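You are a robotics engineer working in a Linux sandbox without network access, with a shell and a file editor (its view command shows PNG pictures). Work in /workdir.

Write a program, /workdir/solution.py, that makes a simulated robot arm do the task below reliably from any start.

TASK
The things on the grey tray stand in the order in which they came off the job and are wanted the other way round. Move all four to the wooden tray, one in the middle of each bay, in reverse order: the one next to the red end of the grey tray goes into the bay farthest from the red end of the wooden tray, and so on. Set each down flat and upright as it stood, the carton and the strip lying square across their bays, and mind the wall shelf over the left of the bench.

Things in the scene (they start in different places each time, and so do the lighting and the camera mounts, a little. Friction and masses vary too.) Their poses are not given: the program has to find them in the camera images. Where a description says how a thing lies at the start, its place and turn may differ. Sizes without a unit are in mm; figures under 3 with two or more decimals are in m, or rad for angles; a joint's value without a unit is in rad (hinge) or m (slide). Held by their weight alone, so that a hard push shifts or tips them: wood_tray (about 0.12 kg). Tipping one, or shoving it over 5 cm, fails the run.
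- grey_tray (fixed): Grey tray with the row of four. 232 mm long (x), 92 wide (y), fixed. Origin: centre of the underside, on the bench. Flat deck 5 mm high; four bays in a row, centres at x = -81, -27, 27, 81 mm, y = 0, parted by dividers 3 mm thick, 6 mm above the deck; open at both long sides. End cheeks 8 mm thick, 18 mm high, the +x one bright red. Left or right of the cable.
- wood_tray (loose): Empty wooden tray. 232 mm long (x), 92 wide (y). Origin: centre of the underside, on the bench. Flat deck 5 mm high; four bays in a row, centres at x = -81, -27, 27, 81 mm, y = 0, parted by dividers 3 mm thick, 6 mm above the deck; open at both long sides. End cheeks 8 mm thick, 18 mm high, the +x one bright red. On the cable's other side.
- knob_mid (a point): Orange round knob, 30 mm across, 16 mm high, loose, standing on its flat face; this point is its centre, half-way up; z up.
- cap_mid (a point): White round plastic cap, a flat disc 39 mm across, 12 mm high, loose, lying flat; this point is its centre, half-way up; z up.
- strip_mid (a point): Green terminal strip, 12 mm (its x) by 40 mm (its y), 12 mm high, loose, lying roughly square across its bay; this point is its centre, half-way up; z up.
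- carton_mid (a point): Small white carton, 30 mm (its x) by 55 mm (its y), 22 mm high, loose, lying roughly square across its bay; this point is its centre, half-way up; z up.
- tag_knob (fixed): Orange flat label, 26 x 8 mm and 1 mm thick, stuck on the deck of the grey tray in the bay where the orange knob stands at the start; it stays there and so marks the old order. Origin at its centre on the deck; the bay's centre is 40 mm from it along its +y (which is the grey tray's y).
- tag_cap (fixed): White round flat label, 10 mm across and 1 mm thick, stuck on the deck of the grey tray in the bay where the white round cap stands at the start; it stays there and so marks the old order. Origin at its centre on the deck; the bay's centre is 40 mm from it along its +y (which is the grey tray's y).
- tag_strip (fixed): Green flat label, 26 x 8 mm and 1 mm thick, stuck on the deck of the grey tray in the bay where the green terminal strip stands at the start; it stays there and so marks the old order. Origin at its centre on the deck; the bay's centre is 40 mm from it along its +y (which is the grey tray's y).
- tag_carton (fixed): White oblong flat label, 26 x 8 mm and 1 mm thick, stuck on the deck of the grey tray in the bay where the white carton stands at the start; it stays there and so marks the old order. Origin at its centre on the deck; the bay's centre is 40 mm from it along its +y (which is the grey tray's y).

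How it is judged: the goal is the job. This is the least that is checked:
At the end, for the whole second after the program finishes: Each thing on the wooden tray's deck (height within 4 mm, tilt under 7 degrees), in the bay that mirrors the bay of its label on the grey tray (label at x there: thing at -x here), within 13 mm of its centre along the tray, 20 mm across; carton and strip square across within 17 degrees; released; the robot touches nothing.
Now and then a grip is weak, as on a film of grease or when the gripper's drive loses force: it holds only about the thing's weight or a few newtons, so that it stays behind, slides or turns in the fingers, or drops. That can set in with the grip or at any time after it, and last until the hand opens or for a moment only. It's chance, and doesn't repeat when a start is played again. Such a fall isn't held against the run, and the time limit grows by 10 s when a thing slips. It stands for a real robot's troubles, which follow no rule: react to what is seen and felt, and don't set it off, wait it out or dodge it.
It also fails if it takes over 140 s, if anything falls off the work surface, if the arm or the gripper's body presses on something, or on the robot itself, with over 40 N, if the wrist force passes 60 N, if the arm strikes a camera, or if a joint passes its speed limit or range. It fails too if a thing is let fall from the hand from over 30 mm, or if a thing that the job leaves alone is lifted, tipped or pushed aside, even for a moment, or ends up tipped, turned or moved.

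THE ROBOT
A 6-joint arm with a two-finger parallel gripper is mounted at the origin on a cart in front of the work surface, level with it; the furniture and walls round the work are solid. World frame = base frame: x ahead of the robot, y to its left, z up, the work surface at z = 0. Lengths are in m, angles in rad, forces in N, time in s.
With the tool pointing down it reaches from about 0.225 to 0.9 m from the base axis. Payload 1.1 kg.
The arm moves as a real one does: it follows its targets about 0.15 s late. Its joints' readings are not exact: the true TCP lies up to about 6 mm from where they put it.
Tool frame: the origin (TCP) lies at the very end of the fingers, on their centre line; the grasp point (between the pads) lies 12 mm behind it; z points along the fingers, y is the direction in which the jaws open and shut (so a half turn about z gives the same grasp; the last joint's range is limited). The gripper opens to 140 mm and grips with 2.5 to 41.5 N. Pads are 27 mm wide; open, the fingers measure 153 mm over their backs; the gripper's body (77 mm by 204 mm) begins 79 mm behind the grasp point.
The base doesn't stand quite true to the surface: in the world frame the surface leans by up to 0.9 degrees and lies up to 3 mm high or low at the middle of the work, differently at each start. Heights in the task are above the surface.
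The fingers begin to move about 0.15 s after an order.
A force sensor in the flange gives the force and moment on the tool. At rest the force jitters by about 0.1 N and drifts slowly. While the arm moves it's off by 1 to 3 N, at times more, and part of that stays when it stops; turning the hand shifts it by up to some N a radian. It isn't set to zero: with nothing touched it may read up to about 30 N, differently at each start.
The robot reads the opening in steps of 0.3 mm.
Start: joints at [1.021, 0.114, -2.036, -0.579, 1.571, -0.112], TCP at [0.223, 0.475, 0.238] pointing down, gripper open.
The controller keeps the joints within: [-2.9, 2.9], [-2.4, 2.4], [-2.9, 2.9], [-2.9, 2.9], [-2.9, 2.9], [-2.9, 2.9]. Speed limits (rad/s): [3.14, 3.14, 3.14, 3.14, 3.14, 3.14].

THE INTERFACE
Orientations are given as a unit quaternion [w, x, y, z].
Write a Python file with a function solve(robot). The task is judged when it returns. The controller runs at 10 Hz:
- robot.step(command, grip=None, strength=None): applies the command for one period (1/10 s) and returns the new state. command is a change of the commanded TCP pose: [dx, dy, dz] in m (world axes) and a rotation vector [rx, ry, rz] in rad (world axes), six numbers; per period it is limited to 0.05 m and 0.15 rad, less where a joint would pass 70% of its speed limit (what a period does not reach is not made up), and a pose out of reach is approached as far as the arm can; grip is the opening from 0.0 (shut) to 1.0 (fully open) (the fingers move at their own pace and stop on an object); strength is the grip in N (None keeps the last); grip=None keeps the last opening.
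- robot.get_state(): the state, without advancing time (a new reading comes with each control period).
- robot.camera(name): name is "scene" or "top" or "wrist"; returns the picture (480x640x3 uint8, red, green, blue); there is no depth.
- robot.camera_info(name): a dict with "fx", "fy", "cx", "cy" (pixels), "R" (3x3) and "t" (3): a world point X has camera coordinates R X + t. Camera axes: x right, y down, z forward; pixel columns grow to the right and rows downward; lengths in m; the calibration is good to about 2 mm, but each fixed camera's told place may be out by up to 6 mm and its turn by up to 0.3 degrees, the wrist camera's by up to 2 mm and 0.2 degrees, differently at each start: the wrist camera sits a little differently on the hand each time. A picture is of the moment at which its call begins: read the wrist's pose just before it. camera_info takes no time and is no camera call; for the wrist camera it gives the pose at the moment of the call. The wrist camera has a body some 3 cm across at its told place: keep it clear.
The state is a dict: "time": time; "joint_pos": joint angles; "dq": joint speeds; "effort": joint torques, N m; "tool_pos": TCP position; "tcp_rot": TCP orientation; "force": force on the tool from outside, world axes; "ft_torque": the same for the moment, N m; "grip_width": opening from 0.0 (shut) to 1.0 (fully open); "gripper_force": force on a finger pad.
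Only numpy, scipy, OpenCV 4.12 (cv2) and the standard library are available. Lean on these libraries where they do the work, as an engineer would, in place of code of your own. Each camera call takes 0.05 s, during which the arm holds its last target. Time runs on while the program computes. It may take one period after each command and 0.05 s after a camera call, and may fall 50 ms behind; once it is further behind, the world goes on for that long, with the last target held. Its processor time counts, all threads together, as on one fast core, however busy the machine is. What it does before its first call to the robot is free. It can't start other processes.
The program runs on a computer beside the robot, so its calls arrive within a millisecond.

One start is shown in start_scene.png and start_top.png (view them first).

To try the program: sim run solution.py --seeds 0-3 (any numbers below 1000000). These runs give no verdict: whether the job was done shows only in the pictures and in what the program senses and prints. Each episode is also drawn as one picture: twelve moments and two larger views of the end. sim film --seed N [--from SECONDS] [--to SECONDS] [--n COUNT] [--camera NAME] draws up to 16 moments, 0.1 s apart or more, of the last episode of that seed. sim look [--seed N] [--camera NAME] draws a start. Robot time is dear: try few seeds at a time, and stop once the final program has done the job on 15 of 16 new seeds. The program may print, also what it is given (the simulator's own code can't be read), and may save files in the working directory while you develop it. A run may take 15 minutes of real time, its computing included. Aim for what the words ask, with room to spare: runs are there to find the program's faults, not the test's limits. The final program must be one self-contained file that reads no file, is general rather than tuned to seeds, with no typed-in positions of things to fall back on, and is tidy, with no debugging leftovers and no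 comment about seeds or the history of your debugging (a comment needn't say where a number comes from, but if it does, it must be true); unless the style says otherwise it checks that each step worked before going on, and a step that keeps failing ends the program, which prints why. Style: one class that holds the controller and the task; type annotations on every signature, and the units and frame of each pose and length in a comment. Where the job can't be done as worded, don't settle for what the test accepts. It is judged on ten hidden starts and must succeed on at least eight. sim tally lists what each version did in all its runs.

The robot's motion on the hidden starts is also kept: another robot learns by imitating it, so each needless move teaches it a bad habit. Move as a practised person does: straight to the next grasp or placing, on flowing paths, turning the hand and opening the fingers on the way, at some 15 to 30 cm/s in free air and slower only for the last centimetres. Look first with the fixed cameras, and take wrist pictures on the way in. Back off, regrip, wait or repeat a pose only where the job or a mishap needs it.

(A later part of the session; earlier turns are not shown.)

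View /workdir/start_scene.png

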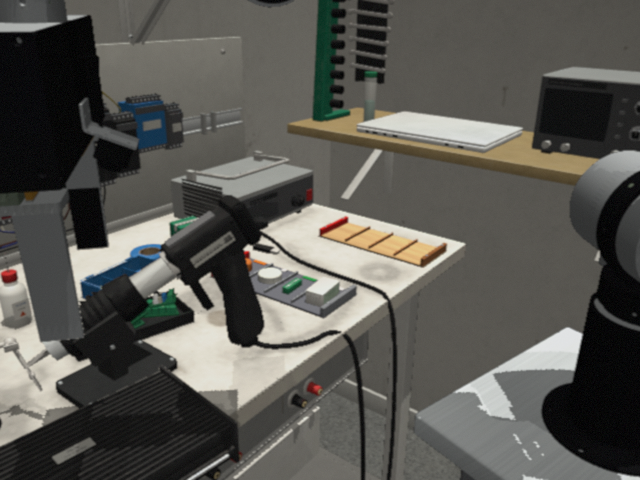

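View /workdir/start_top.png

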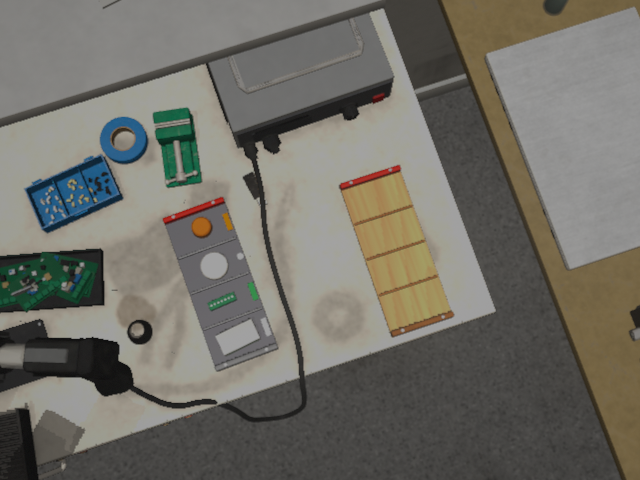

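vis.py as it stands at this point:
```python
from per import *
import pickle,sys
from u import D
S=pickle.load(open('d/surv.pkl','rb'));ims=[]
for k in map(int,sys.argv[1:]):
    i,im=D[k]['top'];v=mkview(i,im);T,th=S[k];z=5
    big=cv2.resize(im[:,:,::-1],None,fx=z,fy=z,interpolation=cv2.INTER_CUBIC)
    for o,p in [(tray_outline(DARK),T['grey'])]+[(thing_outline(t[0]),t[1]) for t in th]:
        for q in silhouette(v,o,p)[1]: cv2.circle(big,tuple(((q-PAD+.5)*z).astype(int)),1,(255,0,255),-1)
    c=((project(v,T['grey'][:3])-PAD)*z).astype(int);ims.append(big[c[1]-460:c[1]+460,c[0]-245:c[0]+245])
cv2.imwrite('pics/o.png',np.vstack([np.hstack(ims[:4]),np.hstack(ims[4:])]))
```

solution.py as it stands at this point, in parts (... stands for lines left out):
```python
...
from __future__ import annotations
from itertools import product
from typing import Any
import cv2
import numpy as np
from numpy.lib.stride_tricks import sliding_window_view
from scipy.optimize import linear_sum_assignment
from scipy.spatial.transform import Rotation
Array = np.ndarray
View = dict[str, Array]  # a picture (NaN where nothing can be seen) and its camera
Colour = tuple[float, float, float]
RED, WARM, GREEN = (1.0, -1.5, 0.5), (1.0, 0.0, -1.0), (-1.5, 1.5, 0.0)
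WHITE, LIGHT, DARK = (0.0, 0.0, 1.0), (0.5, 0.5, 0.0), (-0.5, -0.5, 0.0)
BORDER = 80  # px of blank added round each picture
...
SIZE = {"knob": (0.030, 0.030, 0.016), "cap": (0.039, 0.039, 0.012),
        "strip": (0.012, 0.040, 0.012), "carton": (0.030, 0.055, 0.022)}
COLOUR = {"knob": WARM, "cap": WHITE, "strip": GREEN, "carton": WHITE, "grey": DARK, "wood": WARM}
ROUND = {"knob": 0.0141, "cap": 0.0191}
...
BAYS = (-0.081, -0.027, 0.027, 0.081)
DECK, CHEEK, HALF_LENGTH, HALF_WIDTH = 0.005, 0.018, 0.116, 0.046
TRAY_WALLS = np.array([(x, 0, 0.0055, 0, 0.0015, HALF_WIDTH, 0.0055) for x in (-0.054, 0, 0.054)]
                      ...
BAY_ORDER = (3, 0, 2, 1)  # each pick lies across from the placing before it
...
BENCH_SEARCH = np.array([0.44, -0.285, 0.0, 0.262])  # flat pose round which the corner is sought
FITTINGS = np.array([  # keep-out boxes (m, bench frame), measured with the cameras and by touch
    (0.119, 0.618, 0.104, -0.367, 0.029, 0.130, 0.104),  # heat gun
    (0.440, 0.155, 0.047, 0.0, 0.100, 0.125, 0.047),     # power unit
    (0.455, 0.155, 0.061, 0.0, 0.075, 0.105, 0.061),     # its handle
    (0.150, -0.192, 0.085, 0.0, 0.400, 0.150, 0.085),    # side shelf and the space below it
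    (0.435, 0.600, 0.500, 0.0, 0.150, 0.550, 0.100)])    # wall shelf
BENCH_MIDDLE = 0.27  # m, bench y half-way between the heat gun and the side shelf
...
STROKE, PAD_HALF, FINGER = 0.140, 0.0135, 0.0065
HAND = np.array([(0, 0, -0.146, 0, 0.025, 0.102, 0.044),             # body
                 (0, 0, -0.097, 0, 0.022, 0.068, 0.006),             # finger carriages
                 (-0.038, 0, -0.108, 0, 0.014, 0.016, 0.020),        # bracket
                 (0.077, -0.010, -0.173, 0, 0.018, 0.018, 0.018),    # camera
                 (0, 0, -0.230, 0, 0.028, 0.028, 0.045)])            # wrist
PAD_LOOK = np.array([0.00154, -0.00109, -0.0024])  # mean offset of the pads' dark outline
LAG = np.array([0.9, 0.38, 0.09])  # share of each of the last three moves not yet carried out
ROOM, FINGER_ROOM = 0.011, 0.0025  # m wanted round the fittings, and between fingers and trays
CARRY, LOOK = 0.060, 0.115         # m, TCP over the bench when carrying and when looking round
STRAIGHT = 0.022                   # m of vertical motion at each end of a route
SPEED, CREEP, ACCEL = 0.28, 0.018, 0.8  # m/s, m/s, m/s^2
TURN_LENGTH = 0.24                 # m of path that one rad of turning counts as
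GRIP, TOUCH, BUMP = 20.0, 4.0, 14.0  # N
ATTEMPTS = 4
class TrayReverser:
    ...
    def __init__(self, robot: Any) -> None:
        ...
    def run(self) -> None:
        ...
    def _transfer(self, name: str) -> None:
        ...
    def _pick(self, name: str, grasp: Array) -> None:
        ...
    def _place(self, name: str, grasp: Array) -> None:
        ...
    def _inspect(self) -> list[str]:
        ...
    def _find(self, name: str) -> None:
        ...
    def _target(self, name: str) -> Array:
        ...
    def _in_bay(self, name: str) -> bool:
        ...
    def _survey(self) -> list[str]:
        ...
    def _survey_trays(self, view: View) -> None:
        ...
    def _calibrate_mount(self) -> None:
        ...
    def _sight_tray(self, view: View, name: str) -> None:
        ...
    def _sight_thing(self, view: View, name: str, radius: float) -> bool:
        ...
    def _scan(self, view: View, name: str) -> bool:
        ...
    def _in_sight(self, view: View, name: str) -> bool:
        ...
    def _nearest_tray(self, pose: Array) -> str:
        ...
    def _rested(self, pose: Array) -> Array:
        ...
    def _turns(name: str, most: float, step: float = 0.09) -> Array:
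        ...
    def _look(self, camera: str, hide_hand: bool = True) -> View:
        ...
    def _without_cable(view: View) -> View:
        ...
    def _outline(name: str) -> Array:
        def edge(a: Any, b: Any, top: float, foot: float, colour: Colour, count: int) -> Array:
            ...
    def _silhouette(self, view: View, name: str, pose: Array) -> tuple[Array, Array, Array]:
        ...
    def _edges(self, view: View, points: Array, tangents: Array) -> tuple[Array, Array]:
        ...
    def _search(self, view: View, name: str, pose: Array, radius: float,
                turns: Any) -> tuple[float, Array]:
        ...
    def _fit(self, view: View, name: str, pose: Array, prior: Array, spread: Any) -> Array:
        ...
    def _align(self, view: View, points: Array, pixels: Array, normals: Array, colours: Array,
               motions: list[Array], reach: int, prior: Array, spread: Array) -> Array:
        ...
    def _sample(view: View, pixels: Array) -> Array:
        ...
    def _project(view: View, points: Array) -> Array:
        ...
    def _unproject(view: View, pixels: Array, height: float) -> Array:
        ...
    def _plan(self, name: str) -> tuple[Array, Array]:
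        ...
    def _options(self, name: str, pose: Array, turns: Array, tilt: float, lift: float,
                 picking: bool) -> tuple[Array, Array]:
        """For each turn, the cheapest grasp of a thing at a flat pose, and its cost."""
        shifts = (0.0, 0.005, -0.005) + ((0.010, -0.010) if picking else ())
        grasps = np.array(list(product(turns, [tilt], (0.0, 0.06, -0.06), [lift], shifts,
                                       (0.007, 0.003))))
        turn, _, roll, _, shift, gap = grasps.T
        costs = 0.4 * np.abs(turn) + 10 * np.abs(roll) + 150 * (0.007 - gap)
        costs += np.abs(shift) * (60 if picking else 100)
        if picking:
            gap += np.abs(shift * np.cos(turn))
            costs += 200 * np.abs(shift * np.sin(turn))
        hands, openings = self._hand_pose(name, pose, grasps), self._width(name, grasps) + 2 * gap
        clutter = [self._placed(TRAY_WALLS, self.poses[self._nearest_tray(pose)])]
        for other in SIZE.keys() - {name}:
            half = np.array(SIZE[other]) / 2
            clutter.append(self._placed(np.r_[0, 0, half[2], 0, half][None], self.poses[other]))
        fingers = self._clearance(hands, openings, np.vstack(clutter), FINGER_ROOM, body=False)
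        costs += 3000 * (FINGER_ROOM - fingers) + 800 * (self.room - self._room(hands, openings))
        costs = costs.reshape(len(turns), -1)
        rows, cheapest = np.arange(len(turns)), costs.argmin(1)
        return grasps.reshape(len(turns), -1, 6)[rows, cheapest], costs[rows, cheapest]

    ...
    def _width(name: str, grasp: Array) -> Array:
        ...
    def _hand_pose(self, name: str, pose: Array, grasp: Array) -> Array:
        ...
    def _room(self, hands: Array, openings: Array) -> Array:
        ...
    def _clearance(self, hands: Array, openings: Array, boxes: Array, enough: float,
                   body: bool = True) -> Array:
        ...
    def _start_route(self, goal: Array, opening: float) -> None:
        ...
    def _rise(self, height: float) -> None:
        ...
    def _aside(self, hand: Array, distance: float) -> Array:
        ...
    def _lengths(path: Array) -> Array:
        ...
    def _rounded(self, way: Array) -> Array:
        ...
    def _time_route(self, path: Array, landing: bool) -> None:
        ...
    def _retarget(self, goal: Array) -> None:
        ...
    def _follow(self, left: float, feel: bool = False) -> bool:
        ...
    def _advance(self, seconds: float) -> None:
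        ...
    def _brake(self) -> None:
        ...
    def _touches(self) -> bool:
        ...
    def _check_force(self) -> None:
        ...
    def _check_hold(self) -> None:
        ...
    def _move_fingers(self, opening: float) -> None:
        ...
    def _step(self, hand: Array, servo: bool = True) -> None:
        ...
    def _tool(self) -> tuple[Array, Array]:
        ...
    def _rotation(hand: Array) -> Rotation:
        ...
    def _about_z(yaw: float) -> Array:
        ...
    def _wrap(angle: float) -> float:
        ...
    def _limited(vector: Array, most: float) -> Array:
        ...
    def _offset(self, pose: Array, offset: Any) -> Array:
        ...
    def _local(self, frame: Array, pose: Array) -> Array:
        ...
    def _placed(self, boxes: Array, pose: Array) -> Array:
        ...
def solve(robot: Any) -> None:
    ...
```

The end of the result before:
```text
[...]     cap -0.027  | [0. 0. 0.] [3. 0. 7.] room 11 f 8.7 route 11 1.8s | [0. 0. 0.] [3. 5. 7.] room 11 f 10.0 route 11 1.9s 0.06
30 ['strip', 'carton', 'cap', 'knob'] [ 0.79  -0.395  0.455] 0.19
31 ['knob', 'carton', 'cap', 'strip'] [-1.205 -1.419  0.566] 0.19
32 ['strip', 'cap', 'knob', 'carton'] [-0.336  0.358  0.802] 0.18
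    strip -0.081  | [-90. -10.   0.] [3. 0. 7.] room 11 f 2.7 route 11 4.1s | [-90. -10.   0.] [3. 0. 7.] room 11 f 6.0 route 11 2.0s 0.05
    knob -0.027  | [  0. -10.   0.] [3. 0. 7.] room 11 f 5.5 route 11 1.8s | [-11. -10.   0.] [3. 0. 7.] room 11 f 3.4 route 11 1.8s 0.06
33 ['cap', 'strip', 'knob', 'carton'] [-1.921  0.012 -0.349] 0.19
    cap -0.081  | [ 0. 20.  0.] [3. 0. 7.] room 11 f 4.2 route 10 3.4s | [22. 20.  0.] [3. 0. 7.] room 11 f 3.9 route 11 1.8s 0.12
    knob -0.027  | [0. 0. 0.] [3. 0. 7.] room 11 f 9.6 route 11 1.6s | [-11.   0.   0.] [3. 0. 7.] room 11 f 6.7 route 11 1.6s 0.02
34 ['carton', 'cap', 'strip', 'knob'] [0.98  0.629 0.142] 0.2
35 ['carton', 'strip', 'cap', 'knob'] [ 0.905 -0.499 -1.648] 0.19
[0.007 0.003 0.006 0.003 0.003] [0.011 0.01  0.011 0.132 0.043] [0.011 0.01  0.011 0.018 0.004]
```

```bash
cd /workdir; sed -i 's/+ 800 \* (self.room/+ 1500 * (self.room/' solution.py
cat > tail.txt <<'E'


import pickle as _pk, time as _tm, os as _os
class _Rec:
    def __init__(s, r): s.r=r; s.log=[]; s.pics=[]; s.c=None; s.hook=None
    def get_state(s): return s.r.get_state()
    def camera_info(s,n): return s.r.camera_info(n)
    def camera(s,n):
        st=s.r.get_state(); i=s.r.camera_info(n); im=s.r.camera(n)
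        s.pics.append(dict(n=n,s=st,i=i,im=im)); return im
    def step(s,c,grip=None,strength=None):
        if s.pics and 'poses' not in s.pics[-1]:
            for p in s.pics:
                if 'poses' not in p: p['poses']={k:v.copy() for k,v in s.c.poses.items()}; p['mount']=s.c.mount.copy(); p['held']=s.c.held
        if s.hook: grip,strength=s.hook(s,grip,strength)
        st=s.r.step(c,grip=grip,strength=strength); s.log.append(dict(st,cmd=np.array(c),grip=grip,hand=s.c.hand.copy(),held=s.c.held,ff=s.c.free_force.copy(),trim=s.c.trim.copy(),end=s.c.route[-1].copy())); return st
class _Dev(TrayReverser):
    def _plan(s,n):
        a,b=super()._plan(n); f=lambda g:f"{np.degrees(g[:3]).round()} {(g[3:]*1000).round()}"
        print(f"{s.state['time']:.1f} {n} {s.bay[n]} {f(a)} -> {f(b)}"); return a,b
    def _touches(s):
        f=s.state['force']-s.free_force;z=s.state['tool_pos'][2]; r=super()._touches()
        if r: print(f"    touch {'place' if s.held else 'PICK'} dz {(z-s.route[-1,2])*1000:.1f} F {f.round(1)}")
        return r
_HOOK=None
def solve(robot):
    r=_Rec(robot); c=r.c=_Dev(r); r.hook=_HOOK
    try: c.run(); print('Done')
    except RuntimeError as e: print('Stopped',e)
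    finally:
        for p in r.pics:
            if 'poses' not in p: p['poses']={k:v.copy() for k,v in c.poses.items()}; p['mount']=c.mount.copy(); p['held']=c.held
        print('  '.join(f"{n} {(c._local(c._target(n),c.poses[n])[:2]*1000).round(1)} {np.degrees(c._wrap(c.poses[n][3]-c.poses['wood'][3])):.0f}" for n in c.bay))
        _os.makedirs('r',exist_ok=True); g=r.pics[0]['i']; e=-np.array(g['R']).T@g['t']
        fn=f"r/{e[0]*1e4:.0f}_{e[2]*1e4:.0f}.pkl"; _pk.dump((r.log,r.pics),open(fn,'wb')); print(fn)
E
cat > dev.sh <<'E'
cat solution.py tail.txt $2 > dev.py; sim run dev.py --seeds $1
E
sh dev.sh 0-1
```

```text
seed 0: ran (20.7 s, 0.05 s of it while the program computed)
  peaks (forces smoothed over 0.04 s; joint_speed as a share of its limit): {'wrist_N': 9.76, 'joint_speed': 0.25}
  printed:
    0.0 carton -0.081 [0. 0. 0.] [5. 0. 7.] -> [0. 0. 0.] [5. 0. 7.]
        touch place dz 0.8 F [-2.1  1.4  7.4]
    6.2 knob 0.081 [0. 0. 0.] [3. 0. 7.] -> [0. 0. 0.] [3. 0. 7.]
        touch place dz 2.5 F [-1.5  0.8  7.2]
    10.4 cap -0.027 [0. 0. 0.] [3. 0. 7.] -> [0. 0. 0.] [3. 0. 7.]
        touch place dz 1.7 F [-2.8  2.3  8.5]
    14.3 strip 0.027 [0. 0. 0.] [3. 0. 7.] -> [0. 0. 0.] [3. 0. 7.]
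        touch place dz 1.5 F [-0.8  0.4  4.8]
    Done
    knob [-2.5 -0.6] -0  strip [ 1.9 -0.6] 4  cap [-3.7  0.2] -0  carton [-0.8  0.2] -0
    r/3199_13396.pkl
seed 1: ran (26.16 s, 0.21 s of it while the program computed)
  peaks (forces smoothed over 0.04 s; joint_speed as a share of its limit): {'wrist_N': 25.03, 'joint_speed': 0.4}
  printed:
    0.0 strip -0.081 [-90. -10.   0.] [3. 0. 3.] -> [-90. -10.   0.] [3. 0. 7.]
        touch place dz 3.2 F [-5.4 -3.  23.4]
    7.3 cap 0.081 [0. 0. 0.] [3. 0. 7.] -> [0. 0. 0.] [3. 0. 7.]
        touch place dz -0.6 F [-0.8  0.1  5.5]
    13.1 carton -0.027 [-90. -20.   0.] [9. 0. 7.] -> [-90. -20.   0.] [9. 0. 7.]
        touch place dz 1.5 F [-2.  -1.8 11.9]
    18.4 knob 0.027 [0. 0. 0.] [3. 0. 7.] -> [0. 0. 0.] [3. 0. 7.]
        touch place dz 2.4 F [-3.4 -2.3 13.7]
    Done
    cap [-0.1  1. ] -0  knob [1.4 0.7] -0  carton [ 0.3 -8.9] 0  strip [3.4 0.4] -0
    r/3359_13349.pkl
seed 0 drawn, picture: /workdir/pics/film_42_0.png
seed 1 drawn, picture: /workdir/pics/film_42_1.png
2 run
```

View /workdir/pics/film_42_1.png

```bash
cd /workdir; cat > rv.py <<'E'
import pickle,sys,cv2,numpy as np
import solution as S
from scipy.spatial.transform import Rotation as Ro
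np.set_printoptions(precision=1,suppress=True,linewidth=200)
log,pics=pickle.load(open(sys.argv[1],'rb'))
class M:
    def __init__(s,p): s.p=p
    def get_state(s): return s.p['s']
    def camera_info(s,c): return s.p['i']
    def camera(s,c): return s.p['im']
def ctl(p):
    c=S.TrayReverser(M(p));c.mount=p['mount'];c.poses={k:v.copy() for k,v in p['poses'].items()};c.registered=True;return c
if __name__=='__main__':
  ims=[];t0=float(sys.argv[2]) if len(sys.argv)>2 else 0
  for p in pics[2:]:
    c=ctl(p);v=c._look(p['n']);im=p['im'][:,:,::-1].copy()
    print(round(p['s']['time'],2),p['held'],(p['s']['tool_pos']*1000),'grey',p['poses']['grey']*1000,'wood',p['poses']['wood']*1000)
    if p['s']['time']<t0: continue
    im[np.isnan(v['image'][80:-80,80:-80,0]),0]=120
    for n in S.COLOUR:
        if n==p['held']: continue
        for q in c._silhouette(v,n,c.poses[n])[1]-80:
            if abs(q).max()<2000: cv2.circle(im,tuple(np.round(q).astype(int)),1,(255,0,255),-1)
    cv2.putText(im,f"{p['s']['time']:.1f}",(5,25),0,.8,(0,0,255),2);ims.append(im[:440,80:560])
  ims=(ims+[ims[0]*0]*20)[:20]
  cv2.imwrite('pics/o.png',np.vstack([np.hstack(ims[k:k+5]) for k in range(0,20,5)]))
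E
python3 rv.py r/3199_13396.pkl; python3 rv.py r/3359_13349.pkl
```

View /workdir/pics/o.png

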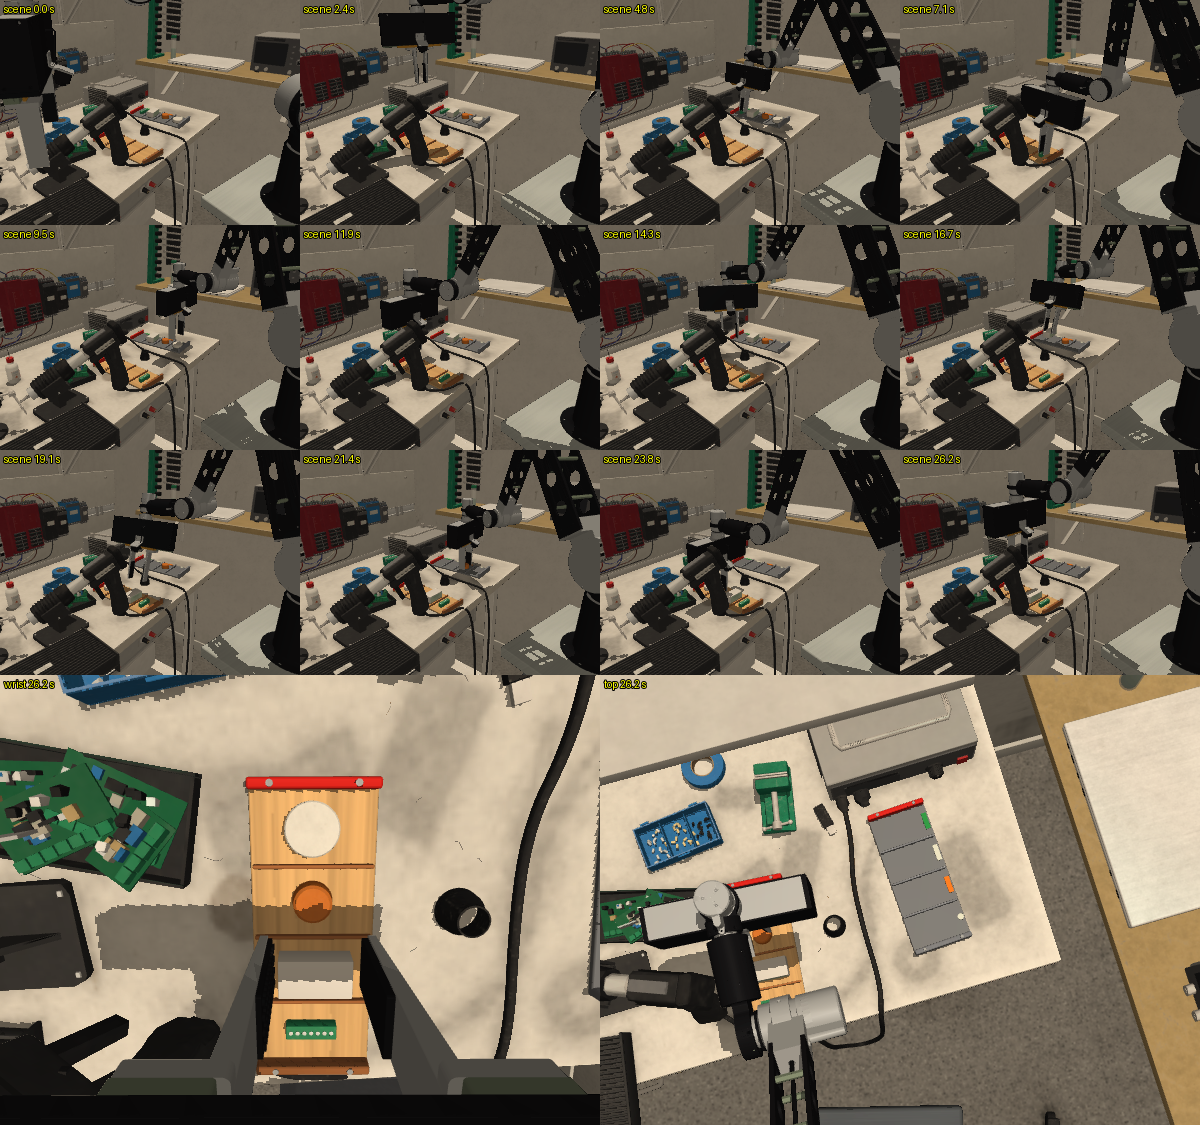

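```text
2.55 None [574.6  99.9 115.5] grey [547.9  34.5   3.6 107.6] wood [ 583.8 -121.7    3.6  263.8]
2.8 None [606.9  66.   81.9] grey [548.3  35.    4.5 108.4] wood [ 583.8 -121.7    3.6  263.8]
4.75 carton [569.3 -44.6  64. ] grey [548.3  35.    4.5 108.4] wood [ 585.2 -121.1    3.5  270.4]
5.0 carton [536.7 -96.3  61.9] grey [548.3  35.    4.5 108.4] wood [ 585.3 -121.4    2.8  271.9]
6.15 None [ 507.2 -143.7   11.9] grey [548.3  35.    4.5 108.4] wood [ 585.3 -121.4    2.8  271.9]
6.8 None [497.6 -94.7  61.9] grey [555.5  35.9   4.2 109.1] wood [ 585.3 -121.4    2.8  271.9]
7.15 None [479.5  -8.3  60. ] grey [556.   35.4   4.9 108.4] wood [ 585.3 -121.4    2.8  271.9]
9.0 knob [564.5 -27.8  64.8] grey [556.   35.4   4.9 108.4] wood [ 585.7 -121.2    3.7  274. ]
9.35 knob [638.3 -78.8  59.1] grey [556.   35.4   4.9 108.4] wood [ 586.2 -121.2    3.1  275.9]
10.4 None [665.3 -99.6  11.9] grey [556.   35.4   4.9 108.4] wood [ 586.2 -121.2    3.1  275.9]
11.05 None [636.9 -59.1  62.8] grey [548.5  35.2   5.  109.8] wood [ 586.2 -121.2    3.1  275.9]
11.3 None [603.5  -8.9  62.7] grey [548.4  34.8   5.4 109. ] wood [ 586.2 -121.2    3.1  275.9]
13.05 cap [574.1 -16.4  62.4] grey [548.4  34.8   5.4 109. ] wood [ 585.6 -121.1    3.9  273.5]
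13.3 cap [566.8 -76.2  62.6] grey [548.4  34.8   5.4 109. ] wood [ 585.8 -121.4    3.2  275. ]
14.35 None [ 560.  -129.4   11.4] grey [548.4  34.8   5.4 109. ] wood [ 585.8 -121.4    3.2  275. ]
15.0 None [550.1 -82.4  62.7] grey [548.5  35.    4.9 109.9] wood [ 585.8 -121.4    3.2  275. ]
15.35 None [530.1   1.6  60.1] grey [548.7  34.8   5.  108.8] wood [ 585.8 -121.4    3.2  275. ]
17.1 strip [560.8 -25.8  63.5] grey [548.7  34.8   5.  108.8] wood [ 585.7 -121.2    3.6  273.6]
17.35 strip [590.2 -75.4  60.3] grey [548.7  34.8   5.  108.8] wood [ 585.7 -121.4    3.1  275. ]
18.5 None [ 612.8 -115.    10.9] grey [548.7  34.8   5.  108.8] wood [ 585.7 -121.4    3.1  275. ]
19.35 None [ 612.1 -114.9  116.3] grey [548.7  34.8   5.  108.8] wood [ 585.7 -121.3    2.7  276.5]
3.44 None [593.1  25.3 106.3] grey [576.4 -64.3   2.3 321.8] wood [461.7 172.1   2.3 192.3]
3.69 None [621.7  -7.4  79.8] grey [576.5 -64.2   1.5 321.3] wood [461.7 172.1   2.3 192.3]
6.04 strip [472.7  94.7  62.6] grey [576.5 -64.2   1.5 321.3] wood [459.8 170.7   1.8 194.5]
6.29 strip [422.9 131.5  59.8] grey [576.5 -64.2   1.5 321.3] wood [459.7 171.9   1.5 195.3]
7.34 None [379.6 160.   13.3] grey [576.5 -64.2   1.5 321.3] wood [459.7 171.9   1.5 195.3]
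9.09 None [464.5 -21.2  62.2] grey [576.4 -63.6   2.7 324. ] wood [459.7 171.9   1.5 195.3]
9.44 None [486.4 -67.2  58.1] grey [576.1 -63.8   2.5 324.2] wood [459.7 171.9   1.5 195.3]
11.49 cap [522.6  69.8  63.6] grey [576.1 -63.8   2.5 324.2] wood [459.3 173.    1.8 195.3]
11.84 cap [536.7 158.1  55.9] grey [576.1 -63.8   2.5 324.2] wood [458.9 173.4   1.  196. ]
13.09 None [539.8 190.    7.4] grey [576.1 -63.8   2.5 324.2] wood [458.9 173.4   1.  196. ]
14.71 None [583.6  20.2  62.7] grey [576.3 -64.3   1.9 320.4] wood [458.9 173.4   1.  196. ]
14.96 None [593.4 -14.9  61.1] grey [576.2 -64.    1.  321.1] wood [458.9 173.4   1.  196. ]
17.11 carton [501.5  83.4  62.9] grey [576.2 -64.    1.  321.1] wood [459.1 171.7   0.  193.2]
17.36 carton [464.9 132.1  61. ] grey [576.2 -64.    1.  321.1] wood [458.6 170.3   1.7 195.8]
18.41 None [430.4 172.7  20.1] grey [576.2 -64.    1.  321.1] wood [458.6 170.3   1.7 195.8]
20.16 None [518.1  -6.7  62.1] grey [575.7 -63.9   2.1 325. ] wood [458.6 170.3   1.7 195.8]
20.51 None [540.9 -51.7  58. ] grey [575.7 -63.9   1.9 325.5] wood [458.6 170.3   1.7 195.8]
22.56 knob [519.2  53.9  63.2] grey [575.7 -63.9   1.9 325.5] wood [459.4 173.2   2.3 196.6]
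22.91 knob [497.5 142.1  58.5] grey [575.7 -63.9   1.9 325.5] wood [459.2 173.9   0.9 195.9]
23.96 None [485.7 179.4   9.3] grey [575.7 -63.9   1.9 325.5] wood [459.2 173.9   0.9 195.9]
24.81 None [485.6 179.6 114.8] grey [575.7 -63.9   1.9 325.5] wood [459.2 173.6   0.6 197.7]
```

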